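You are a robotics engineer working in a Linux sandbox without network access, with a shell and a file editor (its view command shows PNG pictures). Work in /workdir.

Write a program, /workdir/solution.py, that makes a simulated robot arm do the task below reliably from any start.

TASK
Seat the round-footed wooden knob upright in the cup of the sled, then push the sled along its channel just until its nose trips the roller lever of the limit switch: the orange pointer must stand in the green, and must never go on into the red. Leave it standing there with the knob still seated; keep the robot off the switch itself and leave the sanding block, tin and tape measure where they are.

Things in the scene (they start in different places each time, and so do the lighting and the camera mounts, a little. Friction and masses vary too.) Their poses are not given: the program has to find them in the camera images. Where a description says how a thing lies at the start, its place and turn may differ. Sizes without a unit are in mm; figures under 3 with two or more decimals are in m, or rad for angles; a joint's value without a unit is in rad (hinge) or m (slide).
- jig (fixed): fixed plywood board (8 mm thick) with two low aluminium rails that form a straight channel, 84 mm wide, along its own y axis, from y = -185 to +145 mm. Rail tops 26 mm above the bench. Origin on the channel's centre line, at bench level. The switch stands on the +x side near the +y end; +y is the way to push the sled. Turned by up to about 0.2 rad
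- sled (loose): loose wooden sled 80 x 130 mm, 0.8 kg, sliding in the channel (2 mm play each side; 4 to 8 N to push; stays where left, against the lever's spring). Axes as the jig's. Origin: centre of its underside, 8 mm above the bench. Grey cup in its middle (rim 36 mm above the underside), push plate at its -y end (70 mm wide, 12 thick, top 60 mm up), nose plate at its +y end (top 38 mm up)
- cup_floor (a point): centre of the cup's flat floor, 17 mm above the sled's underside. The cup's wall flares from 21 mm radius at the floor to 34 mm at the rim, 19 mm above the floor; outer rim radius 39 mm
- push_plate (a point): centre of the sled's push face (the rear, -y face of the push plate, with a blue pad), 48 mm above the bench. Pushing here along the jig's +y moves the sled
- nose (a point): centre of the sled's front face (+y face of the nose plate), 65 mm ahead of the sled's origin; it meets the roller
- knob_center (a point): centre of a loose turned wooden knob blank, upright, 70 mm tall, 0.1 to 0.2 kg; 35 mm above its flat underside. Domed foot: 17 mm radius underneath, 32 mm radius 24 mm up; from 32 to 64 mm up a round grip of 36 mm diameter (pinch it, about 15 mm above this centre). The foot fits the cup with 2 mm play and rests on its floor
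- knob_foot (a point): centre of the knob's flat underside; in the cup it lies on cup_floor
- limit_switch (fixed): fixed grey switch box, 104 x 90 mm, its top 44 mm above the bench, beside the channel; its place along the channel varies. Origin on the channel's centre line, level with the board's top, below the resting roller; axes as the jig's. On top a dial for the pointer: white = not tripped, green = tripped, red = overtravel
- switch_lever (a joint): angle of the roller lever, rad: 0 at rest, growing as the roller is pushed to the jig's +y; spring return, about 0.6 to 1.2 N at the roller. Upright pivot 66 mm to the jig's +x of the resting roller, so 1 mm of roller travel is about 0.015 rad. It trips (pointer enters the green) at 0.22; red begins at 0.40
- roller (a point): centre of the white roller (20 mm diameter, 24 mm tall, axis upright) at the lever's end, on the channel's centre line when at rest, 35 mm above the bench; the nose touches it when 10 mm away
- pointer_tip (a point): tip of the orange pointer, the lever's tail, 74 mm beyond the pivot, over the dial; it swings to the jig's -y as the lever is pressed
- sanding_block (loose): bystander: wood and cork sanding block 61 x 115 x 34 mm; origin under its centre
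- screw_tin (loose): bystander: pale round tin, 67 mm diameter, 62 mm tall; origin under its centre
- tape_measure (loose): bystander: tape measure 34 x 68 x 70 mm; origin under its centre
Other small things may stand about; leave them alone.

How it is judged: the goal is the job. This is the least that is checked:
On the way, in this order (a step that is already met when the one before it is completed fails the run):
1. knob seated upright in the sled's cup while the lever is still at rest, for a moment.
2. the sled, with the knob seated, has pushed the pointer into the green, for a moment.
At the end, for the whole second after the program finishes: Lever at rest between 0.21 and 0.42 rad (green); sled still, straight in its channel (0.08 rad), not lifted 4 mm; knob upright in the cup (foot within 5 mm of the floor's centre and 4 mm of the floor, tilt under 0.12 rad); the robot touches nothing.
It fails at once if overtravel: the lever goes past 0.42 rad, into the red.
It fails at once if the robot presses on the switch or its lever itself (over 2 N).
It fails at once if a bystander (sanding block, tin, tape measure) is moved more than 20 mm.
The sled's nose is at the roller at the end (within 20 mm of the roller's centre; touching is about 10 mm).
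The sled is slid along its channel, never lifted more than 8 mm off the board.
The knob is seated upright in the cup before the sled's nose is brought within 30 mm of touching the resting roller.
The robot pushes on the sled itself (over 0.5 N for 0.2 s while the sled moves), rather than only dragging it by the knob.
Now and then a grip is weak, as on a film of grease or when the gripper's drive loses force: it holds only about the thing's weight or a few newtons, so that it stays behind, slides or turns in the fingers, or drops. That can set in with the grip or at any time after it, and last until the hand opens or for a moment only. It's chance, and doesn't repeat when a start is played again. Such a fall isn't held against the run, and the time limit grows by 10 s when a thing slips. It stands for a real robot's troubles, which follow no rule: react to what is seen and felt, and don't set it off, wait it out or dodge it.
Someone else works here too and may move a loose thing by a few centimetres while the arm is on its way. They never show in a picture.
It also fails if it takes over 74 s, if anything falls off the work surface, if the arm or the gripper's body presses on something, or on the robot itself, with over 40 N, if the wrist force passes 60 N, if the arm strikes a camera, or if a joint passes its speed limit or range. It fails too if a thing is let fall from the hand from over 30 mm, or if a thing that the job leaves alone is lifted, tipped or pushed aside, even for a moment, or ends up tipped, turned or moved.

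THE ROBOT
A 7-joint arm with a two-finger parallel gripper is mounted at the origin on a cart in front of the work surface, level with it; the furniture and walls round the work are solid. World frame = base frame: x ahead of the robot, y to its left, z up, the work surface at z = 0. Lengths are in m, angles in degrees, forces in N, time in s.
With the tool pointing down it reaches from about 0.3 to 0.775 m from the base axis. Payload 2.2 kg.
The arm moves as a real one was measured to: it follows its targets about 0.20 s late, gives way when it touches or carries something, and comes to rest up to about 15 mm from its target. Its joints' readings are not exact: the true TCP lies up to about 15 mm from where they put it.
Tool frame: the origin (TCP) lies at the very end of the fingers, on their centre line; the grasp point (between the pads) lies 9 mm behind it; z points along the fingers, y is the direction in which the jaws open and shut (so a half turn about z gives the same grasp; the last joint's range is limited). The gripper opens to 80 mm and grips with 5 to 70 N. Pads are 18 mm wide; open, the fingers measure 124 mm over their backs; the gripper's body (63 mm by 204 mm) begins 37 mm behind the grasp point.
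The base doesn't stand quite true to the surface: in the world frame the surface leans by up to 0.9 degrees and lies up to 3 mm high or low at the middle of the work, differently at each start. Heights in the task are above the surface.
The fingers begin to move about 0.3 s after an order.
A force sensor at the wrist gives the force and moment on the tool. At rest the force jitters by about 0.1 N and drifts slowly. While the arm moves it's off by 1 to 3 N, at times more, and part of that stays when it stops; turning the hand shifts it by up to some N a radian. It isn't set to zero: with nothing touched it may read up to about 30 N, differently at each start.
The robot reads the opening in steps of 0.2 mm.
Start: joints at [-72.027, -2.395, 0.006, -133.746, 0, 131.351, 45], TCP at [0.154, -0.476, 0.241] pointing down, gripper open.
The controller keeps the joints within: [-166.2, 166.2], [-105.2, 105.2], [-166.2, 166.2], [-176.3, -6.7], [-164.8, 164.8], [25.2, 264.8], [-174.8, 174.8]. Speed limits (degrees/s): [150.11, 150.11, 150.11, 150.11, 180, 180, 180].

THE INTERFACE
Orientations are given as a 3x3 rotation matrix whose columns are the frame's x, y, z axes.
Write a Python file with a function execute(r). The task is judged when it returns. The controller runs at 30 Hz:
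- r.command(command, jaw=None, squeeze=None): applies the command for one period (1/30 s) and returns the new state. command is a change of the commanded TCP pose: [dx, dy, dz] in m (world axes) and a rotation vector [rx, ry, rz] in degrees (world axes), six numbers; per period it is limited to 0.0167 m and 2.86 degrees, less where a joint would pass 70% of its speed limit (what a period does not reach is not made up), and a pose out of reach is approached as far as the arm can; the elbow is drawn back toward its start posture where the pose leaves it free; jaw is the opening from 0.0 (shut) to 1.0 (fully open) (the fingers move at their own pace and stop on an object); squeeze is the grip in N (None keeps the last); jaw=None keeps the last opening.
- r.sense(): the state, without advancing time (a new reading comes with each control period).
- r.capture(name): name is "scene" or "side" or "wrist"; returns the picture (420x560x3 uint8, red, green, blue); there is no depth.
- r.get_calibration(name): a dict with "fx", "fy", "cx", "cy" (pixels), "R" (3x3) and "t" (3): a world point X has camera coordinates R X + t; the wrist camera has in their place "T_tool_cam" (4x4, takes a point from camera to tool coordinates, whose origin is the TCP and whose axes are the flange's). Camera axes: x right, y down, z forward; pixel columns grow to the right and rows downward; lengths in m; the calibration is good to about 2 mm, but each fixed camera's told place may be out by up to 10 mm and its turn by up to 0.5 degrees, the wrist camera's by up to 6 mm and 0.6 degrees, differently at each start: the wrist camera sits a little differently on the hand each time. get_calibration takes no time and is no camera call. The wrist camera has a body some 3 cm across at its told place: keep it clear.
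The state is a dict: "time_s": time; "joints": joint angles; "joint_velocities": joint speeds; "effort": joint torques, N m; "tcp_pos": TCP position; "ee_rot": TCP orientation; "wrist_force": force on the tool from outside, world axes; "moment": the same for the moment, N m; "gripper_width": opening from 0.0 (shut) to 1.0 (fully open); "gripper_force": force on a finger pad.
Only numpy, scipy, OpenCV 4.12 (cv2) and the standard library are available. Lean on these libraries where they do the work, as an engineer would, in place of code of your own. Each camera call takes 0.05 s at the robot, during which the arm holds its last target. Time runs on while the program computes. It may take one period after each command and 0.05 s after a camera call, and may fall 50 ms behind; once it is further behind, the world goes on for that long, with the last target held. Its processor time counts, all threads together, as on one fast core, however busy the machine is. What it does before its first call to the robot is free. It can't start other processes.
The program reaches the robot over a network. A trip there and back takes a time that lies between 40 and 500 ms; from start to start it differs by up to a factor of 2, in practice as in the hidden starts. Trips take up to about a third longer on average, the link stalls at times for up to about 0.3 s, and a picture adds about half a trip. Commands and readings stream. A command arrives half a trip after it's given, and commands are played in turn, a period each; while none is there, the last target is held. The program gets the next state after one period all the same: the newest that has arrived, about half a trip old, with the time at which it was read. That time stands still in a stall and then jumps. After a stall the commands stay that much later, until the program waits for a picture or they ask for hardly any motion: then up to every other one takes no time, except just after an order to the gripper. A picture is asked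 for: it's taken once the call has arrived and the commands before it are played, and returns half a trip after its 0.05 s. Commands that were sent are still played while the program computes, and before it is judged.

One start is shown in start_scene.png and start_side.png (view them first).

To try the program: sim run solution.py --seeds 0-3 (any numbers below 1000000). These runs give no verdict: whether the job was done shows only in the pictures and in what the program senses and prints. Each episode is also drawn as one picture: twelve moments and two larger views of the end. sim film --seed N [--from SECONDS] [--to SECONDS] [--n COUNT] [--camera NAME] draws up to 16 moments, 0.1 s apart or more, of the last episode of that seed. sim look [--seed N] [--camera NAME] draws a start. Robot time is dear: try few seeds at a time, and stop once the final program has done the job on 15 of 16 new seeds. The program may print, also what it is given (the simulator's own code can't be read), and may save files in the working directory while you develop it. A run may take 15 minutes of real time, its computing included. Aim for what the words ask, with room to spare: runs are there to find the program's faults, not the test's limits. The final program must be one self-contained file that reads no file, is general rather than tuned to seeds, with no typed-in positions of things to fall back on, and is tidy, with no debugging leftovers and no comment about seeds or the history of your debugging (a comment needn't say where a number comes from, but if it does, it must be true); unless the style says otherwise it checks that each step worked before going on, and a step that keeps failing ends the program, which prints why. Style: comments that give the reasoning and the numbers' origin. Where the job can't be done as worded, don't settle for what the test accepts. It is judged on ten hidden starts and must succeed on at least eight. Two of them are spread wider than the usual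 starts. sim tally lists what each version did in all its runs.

View /workdir/start_scene.png

View /workdir/start_side.png

```bash
cd /workdir; ls -la; sim --help; sim run --help; sim look --help; sim film --help; nproc; python3 -c "import numpy,scipy,cv2;print(numpy.__version__,scipy.__version__,cv2.__version__)"
```

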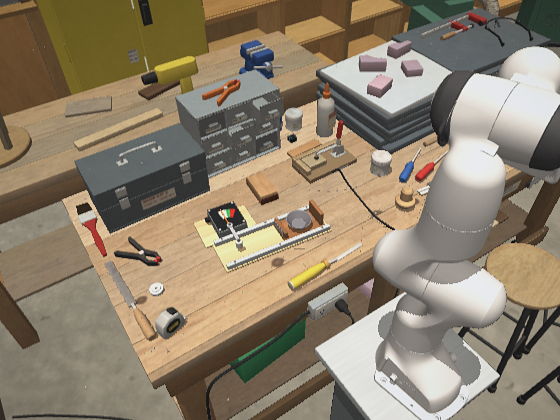

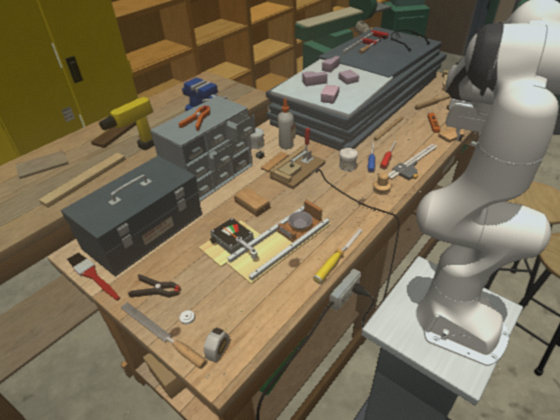

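```text
total 740
drwxr-xr-x  3 agent agent   4096 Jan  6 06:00 .
drwxr-xr-x 23 root  root    4096 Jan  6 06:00 ..
drwxr-xr-x  2 agent agent   4096 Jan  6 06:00 pics
-rw-r--r--  1 agent agent 376737 Jan  1  1970 start_scene.png
-rw-r--r--  1 agent agent 366472 Jan  1  1970 start_side.png
usage: sim [-h] {run,look,film,tally} ...

positional arguments:
  {run,look,film,tally}

options:
  -h, --help            show this help message and exit
usage: sim run [-h] [--seeds SEEDS] [--film] program

positional arguments:
  program

options:
  -h, --help     show this help message and exit
  --seeds SEEDS
  --film
usage: sim look [-h] [--seed SEED] [--camera CAMERA]

options:
  -h, --help       show this help message and exit
  --seed SEED
  --camera CAMERA
usage: sim film [-h] [--seed SEED] [--from START] [--to STOP] [--n N]
                [--camera CAMERA]

options:
  -h, --help       show this help message and exit
  --seed SEED
  --from START
  --to STOP
  --n N
  --camera CAMERA
4
2.3.5 1.16.1 4.12.0
```

```bash
cd /workdir; for s in 0 1 2 3 4 5; do sim look --seed $s; done; sim look --seed 0 --camera wrist; ls pics; sim tally
```

```text
picture: /workdir/pics/look_1.png
picture: /workdir/pics/look_2.png
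picture: /workdir/pics/look_3.png
picture: /workdir/pics/look_4.png
picture: /workdir/pics/look_5.png
picture: /workdir/pics/look_6.png
picture: /workdir/pics/look_7.png
look_1.png
look_2.png
look_3.png
look_4.png
look_5.png
look_6.png
look_7.png
no runs yet
```

```bash
cd /workdir; python3 -c "
import cv2,numpy as np
im=[cv2.imread(f'pics/look_{i}.png') for i in range(1,8)]
print([i.shape for i in im])
"
```

View /workdir/pics/look_1.png

View /workdir/pics/look_7.png

```text
[(420, 560, 3), (420, 560, 3), (420, 560, 3), (420, 560, 3), (420, 560, 3), (420, 560, 3), (420, 560, 3)]
```

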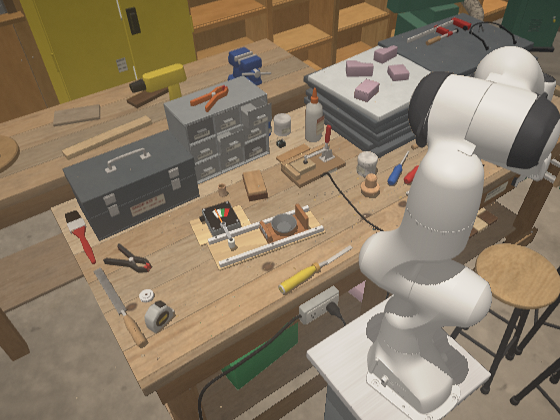

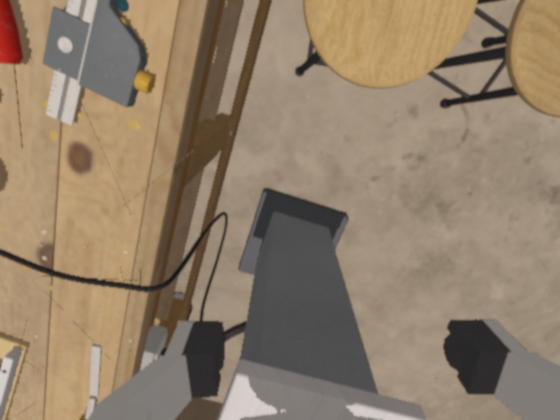

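```bash
cd /workdir; python3 -c "
import cv2,numpy as np
im=[cv2.resize(cv2.imread(f'pics/look_{i}.png')[110:350,120:460],None,fx=2,fy=2,interpolation=cv2.INTER_CUBIC) for i in range(1,7)]
cv2.imwrite('m.png',np.vstack([np.hstack(im[0:2]),np.hstack(im[2:4]),np.hstack(im[4:6])]))
"
```

View /workdir/m.png

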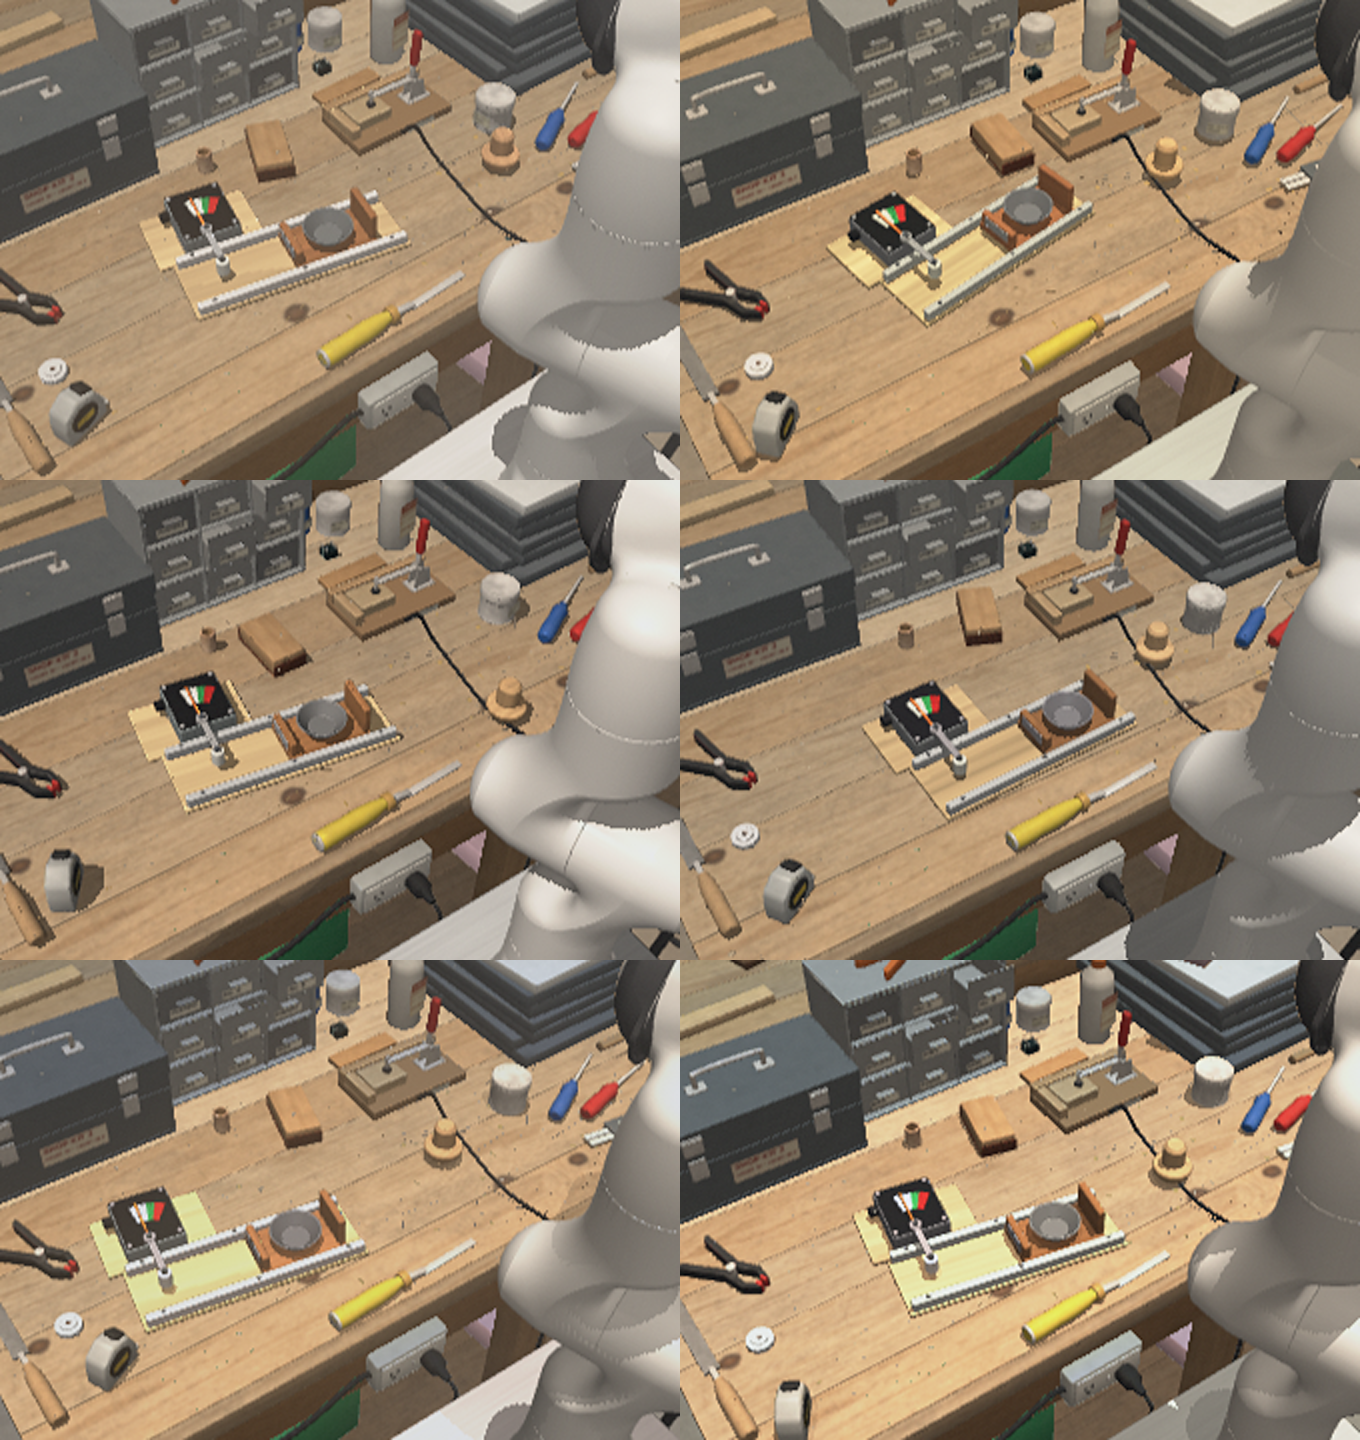

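```bash
cd /workdir; mkdir -p d; cat > p0.py <<'E'
import numpy as np, pickle, time
np.set_printoptions(precision=4,suppress=True)
def execute(r):
    for n in ('scene','side','wrist'): print(n,r.get_calibration(n))
    s=r.sense(); print(s)
    out={}
    for n in ('scene','side','wrist'):
        out[n]=(r.capture(n),r.get_calibration(n)); print(r.sense()['time_s'])
    pickle.dump(out,open('/workdir/d/p0.pkl','wb'))
E
sim run p0.py --seeds 0
```

```text
seed 0: ran (1.87 s)
  peaks (forces smoothed over 0.04 s; joint_speed as a share of its limit): {'wrist_N': 0.08, 'joint_speed': 0.0}
  printed:
    scene {'fx': 482.2157381990701, 'fy': 482.2157381990701, 'cx': 280.4699012907996, 'cy': 212.87990775026643, 'R': array([[-0.5728, -0.8192, -0.0282],
           [-0.5713,  0.4237, -0.7029],
           [ 0.5878, -0.3865, -0.7107]]), 't': array([0.2724, 0.3524, 1.162 ])}
    side {'fx': 426.71567747216386, 'fy': 426.71567747216386, 'cx': 287.10463894408423, 'cy': 212.6377031374943, 'R': array([[-0.772 , -0.6354, -0.0158],
           [-0.4116,  0.5188, -0.7493],
           [ 0.4843, -0.572 , -0.662 ]]), 't': array([0.3962, 0.2782, 1.0903])}
    wrist {'fx': 315.53334912338187, 'fy': 315.53334912338187, 'cx': 279.46009211892476, 'cy': 212.17435476318815, 'T_tool_cam': array([[ 0.0008, -0.9322, -0.3618,  0.0792],
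           [ 1.    ,  0.001 , -0.0003, -0.0185],
           [ 0.0007, -0.3618,  0.9322, -0.0928],
           [ 0.    ,  0.    ,  0.    ,  1.    ]])}
    {'time_s': 0.0, 'joints': array([ -72.0267,   -2.3819,    0.0061, -133.7756,   -0.    ,  131.3423,
             45.0005]), 'joint_velocities': array([-0.0472, -0.0165, -0.0463, -0.0077,  0.0078,  0.0664,  0.0122]), 'effort': array([ -0.1264, -26.6372,  -0.0795,  20.8616,   0.4594,   2.2967,
             0.0849]), 'tcp_pos': array([ 0.1543, -0.4753,  0.2409]), 'ee_rot': array([[ 0.3087, -0.9512, -0.0003],
           [-0.9512, -0.3087,  0.0009],
           [-0.0009,  0.    , -1.    ]]), 'wrist_force': array([  7.6873,  14.795 , -24.783 ]), 'moment': array([ 0.4667, -0.0058,  0.1402]), 'gripper_force': 0.0, 'gripper_width': 1.0002857142857142}
    0.125
    0.3583
    0.5333
1 run
```

```bash
cd /workdir; cat > t.py <<'E'
import pickle,numpy as np,cv2
np.set_printoptions(precision=3,suppress=True)
o=pickle.load(open('d/p0.pkl','rb'))
im,c=o['scene']
def bp(u,v,z):
    d=c['R'].T@np.array([(u-c['cx'])/c['fx'],(v-c['cy'])/c['fy'],1]);p=-c['R'].T@c['t']
    return p+d*(z-p[2])/d[2]
for n,(u,v,z) in dict(knob=(370,180,.06),cup=(285,223,.04),roller=(231,241,.045),dial=(222,213,.044),tin=(367,158,.06),tape=(160,310,.05),clamp=(328,150,.05),box=(190,200,0),draw=(260,160,0)).items(): print(n,bp(u,v,z))
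print(-c['R'].T@c['t'], -o['side'][1]['R'].T@o['side'][1]['t'])
out=[]
for n in('scene','side'):
    im,c=o[n]
    xs,ys=np.meshgrid(np.linspace(.9,.2,700),np.linspace(.5,-.6,1100),indexing='ij')
    P=np.stack([xs,ys,0*xs],-1)@c['R'].T+c['t']
    out.append(cv2.remap(im,(P[...,0]/P[...,2]*c['fx']+c['cx']).astype('f4'),(P[...,1]/P[...,2]*c['fy']+c['cy']).astype('f4'),cv2.INTER_CUBIC))
cv2.imwrite('m.png',np.vstack(out)[...,::-1])
E
python3 t.py
```

View /workdir/m.png

```text
knob [ 0.47  -0.345  0.06 ]
cup [ 0.493 -0.03   0.04 ]
roller [0.523 0.139 0.045]
dial [0.638 0.102 0.044]
tin [ 0.558 -0.411  0.06 ]
tape [0.426 0.405 0.05 ]
clamp [ 0.679 -0.344  0.05 ]
box [0.793 0.139 0.   ]
draw [ 0.828 -0.158  0.   ]
[-0.326  0.523  1.081] [-0.108  0.731  0.937]
```

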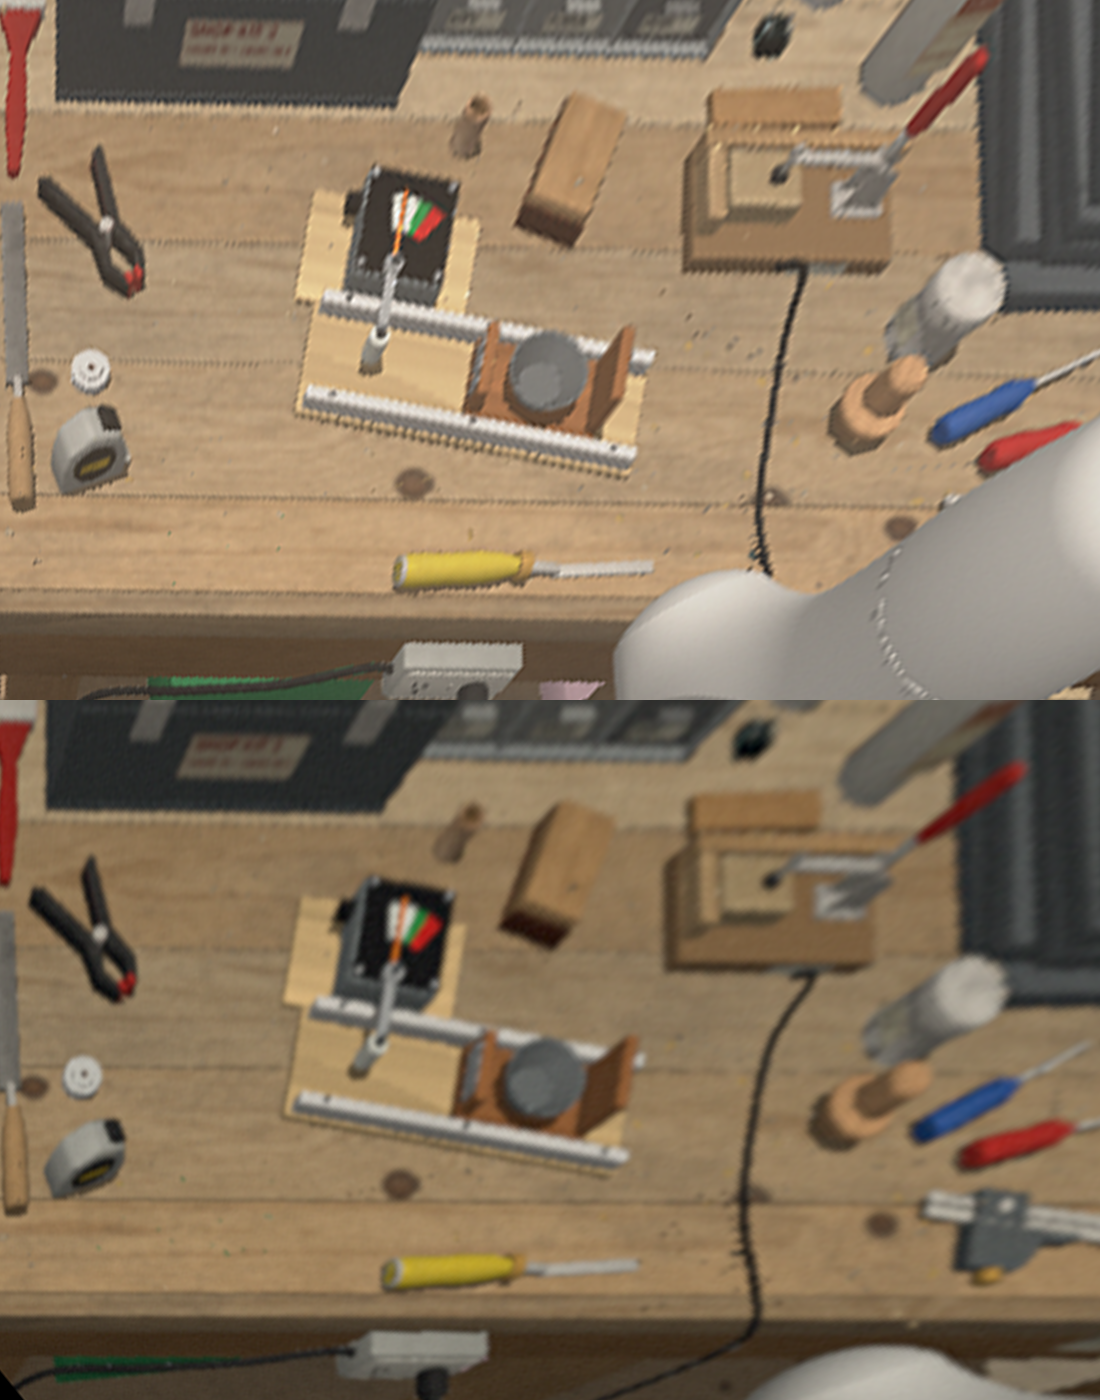

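```bash
cd /workdir; cat > p1.py <<'E'
import numpy as np, pickle, time, os, glob
from scipy.spatial.transform import Rotation as Ro
np.set_printoptions(precision=4,suppress=True)
def down(yaw):
    c,s=np.cos(np.radians(yaw)),np.sin(np.radians(yaw))
    return np.array([[c,s,0],[s,-c,0],[0,0,-1.]])
def execute(r):
    s=r.sense(); P=s['tcp_pos'].copy(); R=s['ee_rot'].copy()
    log=[];shots=[]
    cal={n:r.get_calibration(n) for n in ('scene','side','wrist')}
    def step(p,Rn,**k):
        nonlocal P,R
        s=r.command(np.r_[p-P,np.degrees(Ro.from_matrix(Rn@R.T).as_rotvec())],**k);P=p;R=Rn
        log.append((P,R,s));return s
    def move(p,yaw,v=.25):
        p0,R0=P,R; p=np.array(p);rv=Ro.from_matrix(down(yaw)@R0.T).as_rotvec()
        n=int(30*max(np.linalg.norm(p-p0)/v,np.degrees(np.linalg.norm(rv))/45,.6))
        for i in range(1,n+1):
            a=.5-.5*np.cos(np.pi*i/n);step(p0+a*(p-p0),Ro.from_rotvec(rv*a).as_matrix()@R0)
        for i in range(30): s=step(P,R)
        print(p,s['tcp_pos']-p,np.degrees(Ro.from_matrix(s['ee_rot']@R.T).as_rotvec()),s['wrist_force'],s['joints'].round())
    def shot(n):
        im=r.capture(n);shots.append((n,im,r.sense()))
    shot('scene');shot('side');shot('wrist')
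    for p,y in [((.48,-.30,.24),-90),((.48,-.29,.14),-90),((.50,-.06,.14),-90),((.52,0.02,.22),-90),((.56,0.10,.14),-90)]:
        move(p,y);shot('wrist')
    shot('scene');shot('side')
    for j in (.6,0):
        for i in range(45): step(P,R,jaw=j)
        shot('wrist')
    k=len(glob.glob('/workdir/d/p1_*'))
    pickle.dump((cal,shots,log),open(f'/workdir/d/p1_{k}_{int(cal["wrist"]["fx"]*100)}.pkl','wb'))
E
sim run p1.py --seeds 0-2; ls d; python3 -c "
import pickle,glob,cv2,numpy as np
f=sorted(glob.glob('d/p1_*'))[0]
cal,sh,log=pickle.load(open(f,'rb'))
im=[s[1] for s in sh[3:]]
cv2.imwrite('m.png',np.vstack([np.hstack(im[i:i+3]) for i in (0,3,6)])[...,::-1])"
```

View /workdir/m.png

```text
seed 0: ran (15.88 s, 0.1 s of it while the program computed)
  peaks (forces smoothed over 0.04 s; joint_speed as a share of its limit): {'wrist_N': 2.06, 'joint_speed': 0.36}
  printed:
    [ 0.48 -0.3   0.24] [-0.0034  0.002  -0.0029] [ 0.0868 -0.7063  0.4721] [  7.9702  14.7141 -25.0806] [ -45.    8.   13. -122.   -2.  130.  104.]
    [ 0.48 -0.29  0.14] [-0.0033  0.0015 -0.0057] [0.9453 0.6163 0.4972] [  7.663   14.5373 -25.0399] [ -38.   18.    7. -125.   -3.  141.  105.]
    [ 0.5  -0.06  0.14] [ 0.0015 -0.0013 -0.0046] [0.4021 1.1098 0.2503] [  7.4488  14.8821 -24.6318] [ -17.   11.   10. -136.   -3.  145.  130.]
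    [0.52 0.02 0.22] [ 0.0001 -0.0035 -0.0025] [-0.7019 -0.4571  0.7269] [  7.6371  14.6878 -24.9682] [  -7.    3.    9. -131.   -2.  135.  137.]
    [0.56 0.1  0.14] [-0.0058 -0.0019 -0.002 ] [0.3775 0.7344 0.2903] [  7.9824  15.0232 -24.6991] [   3.   18.    7. -124.   -3.  141.  146.]
seed 1: ran (16.61 s, 0.08 s of it while the program computed)
  peaks (forces smoothed over 0.04 s; joint_speed as a share of its limit): {'wrist_N': 2.11, 'joint_speed': 0.34}
  printed:
    [ 0.48 -0.3   0.24] [-0.0034  0.0021 -0.0028] [ 0.1062 -0.7211  0.4724] [  2.155  -13.6767  -6.4125] [ -45.    8.   13. -122.   -2.  130.  104.]
    [ 0.48 -0.29  0.14] [-0.0032  0.0015 -0.0057] [0.9832 0.5956 0.4911] [  2.0053 -14.117   -6.0692] [ -38.   18.    7. -125.   -3.  141.  105.]
    [ 0.5  -0.06  0.14] [ 0.0015 -0.0013 -0.0046] [0.426  1.1066 0.2413] [  2.1888 -14.038   -6.4304] [ -17.   11.   10. -136.   -3.  145.  130.]
    [0.52 0.02 0.22] [ 0.0001 -0.0036 -0.0025] [-0.7014 -0.4573  0.7253] [  2.1069 -13.9964  -6.2802] [  -7.    3.    9. -131.   -2.  135.  137.]
    [0.56 0.1  0.14] [-0.0057 -0.0018 -0.0022] [0.4234 0.7286 0.2392] [  2.3761 -13.9871  -6.4443] [   3.   18.    7. -124.   -2.  141.  146.]
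seed 2: ran (16.02 s, 0.08 s of it while the program computed)
  peaks (forces smoothed over 0.04 s; joint_speed as a share of its limit): {'wrist_N': 2.1, 'joint_speed': 0.36}; upsets: ['knob was moved 19 mm at 4.0 s']
  printed:
    [ 0.48 -0.3   0.24] [-0.0034  0.002  -0.0029] [ 0.0758 -0.6979  0.4728] [ -0.433   -5.7407 -21.2523] [ -45.    8.   13. -122.   -2.  130.  104.]
    [ 0.48 -0.29  0.14] [-0.0033  0.0015 -0.0057] [0.9422 0.6185 0.4979] [ -0.1179  -5.4242 -21.0813] [ -38.   18.    7. -125.   -3.  141.  105.]
    [ 0.5  -0.06  0.14] [ 0.0015 -0.0013 -0.0046] [0.3925 1.1104 0.2552] [ -0.5601  -5.6505 -21.2225] [ -17.   11.   10. -136.   -3.  145.  130.]
    [0.52 0.02 0.22] [ 0.0001 -0.0035 -0.0025] [-0.7019 -0.4557  0.7252] [ -0.5145  -5.981  -21.4903] [  -7.    3.    9. -131.   -2.  135.  137.]
    [0.56 0.1  0.14] [-0.0062 -0.0021 -0.0015] [0.3894 0.7615 0.3463] [ -0.2983  -5.3634 -21.4805] [   3.   18.    7. -124.   -3.  141.  146.]
seed 0 drawn, picture: /workdir/pics/film_4_0.png
seed 1 drawn, picture: /workdir/pics/film_4_1.png
seed 2 drawn, picture: /workdir/pics/film_4_2.png
3 run
p0.pkl
p1_0_31553.pkl
p1_1_31553.pkl
p1_2_31553.pkl
```

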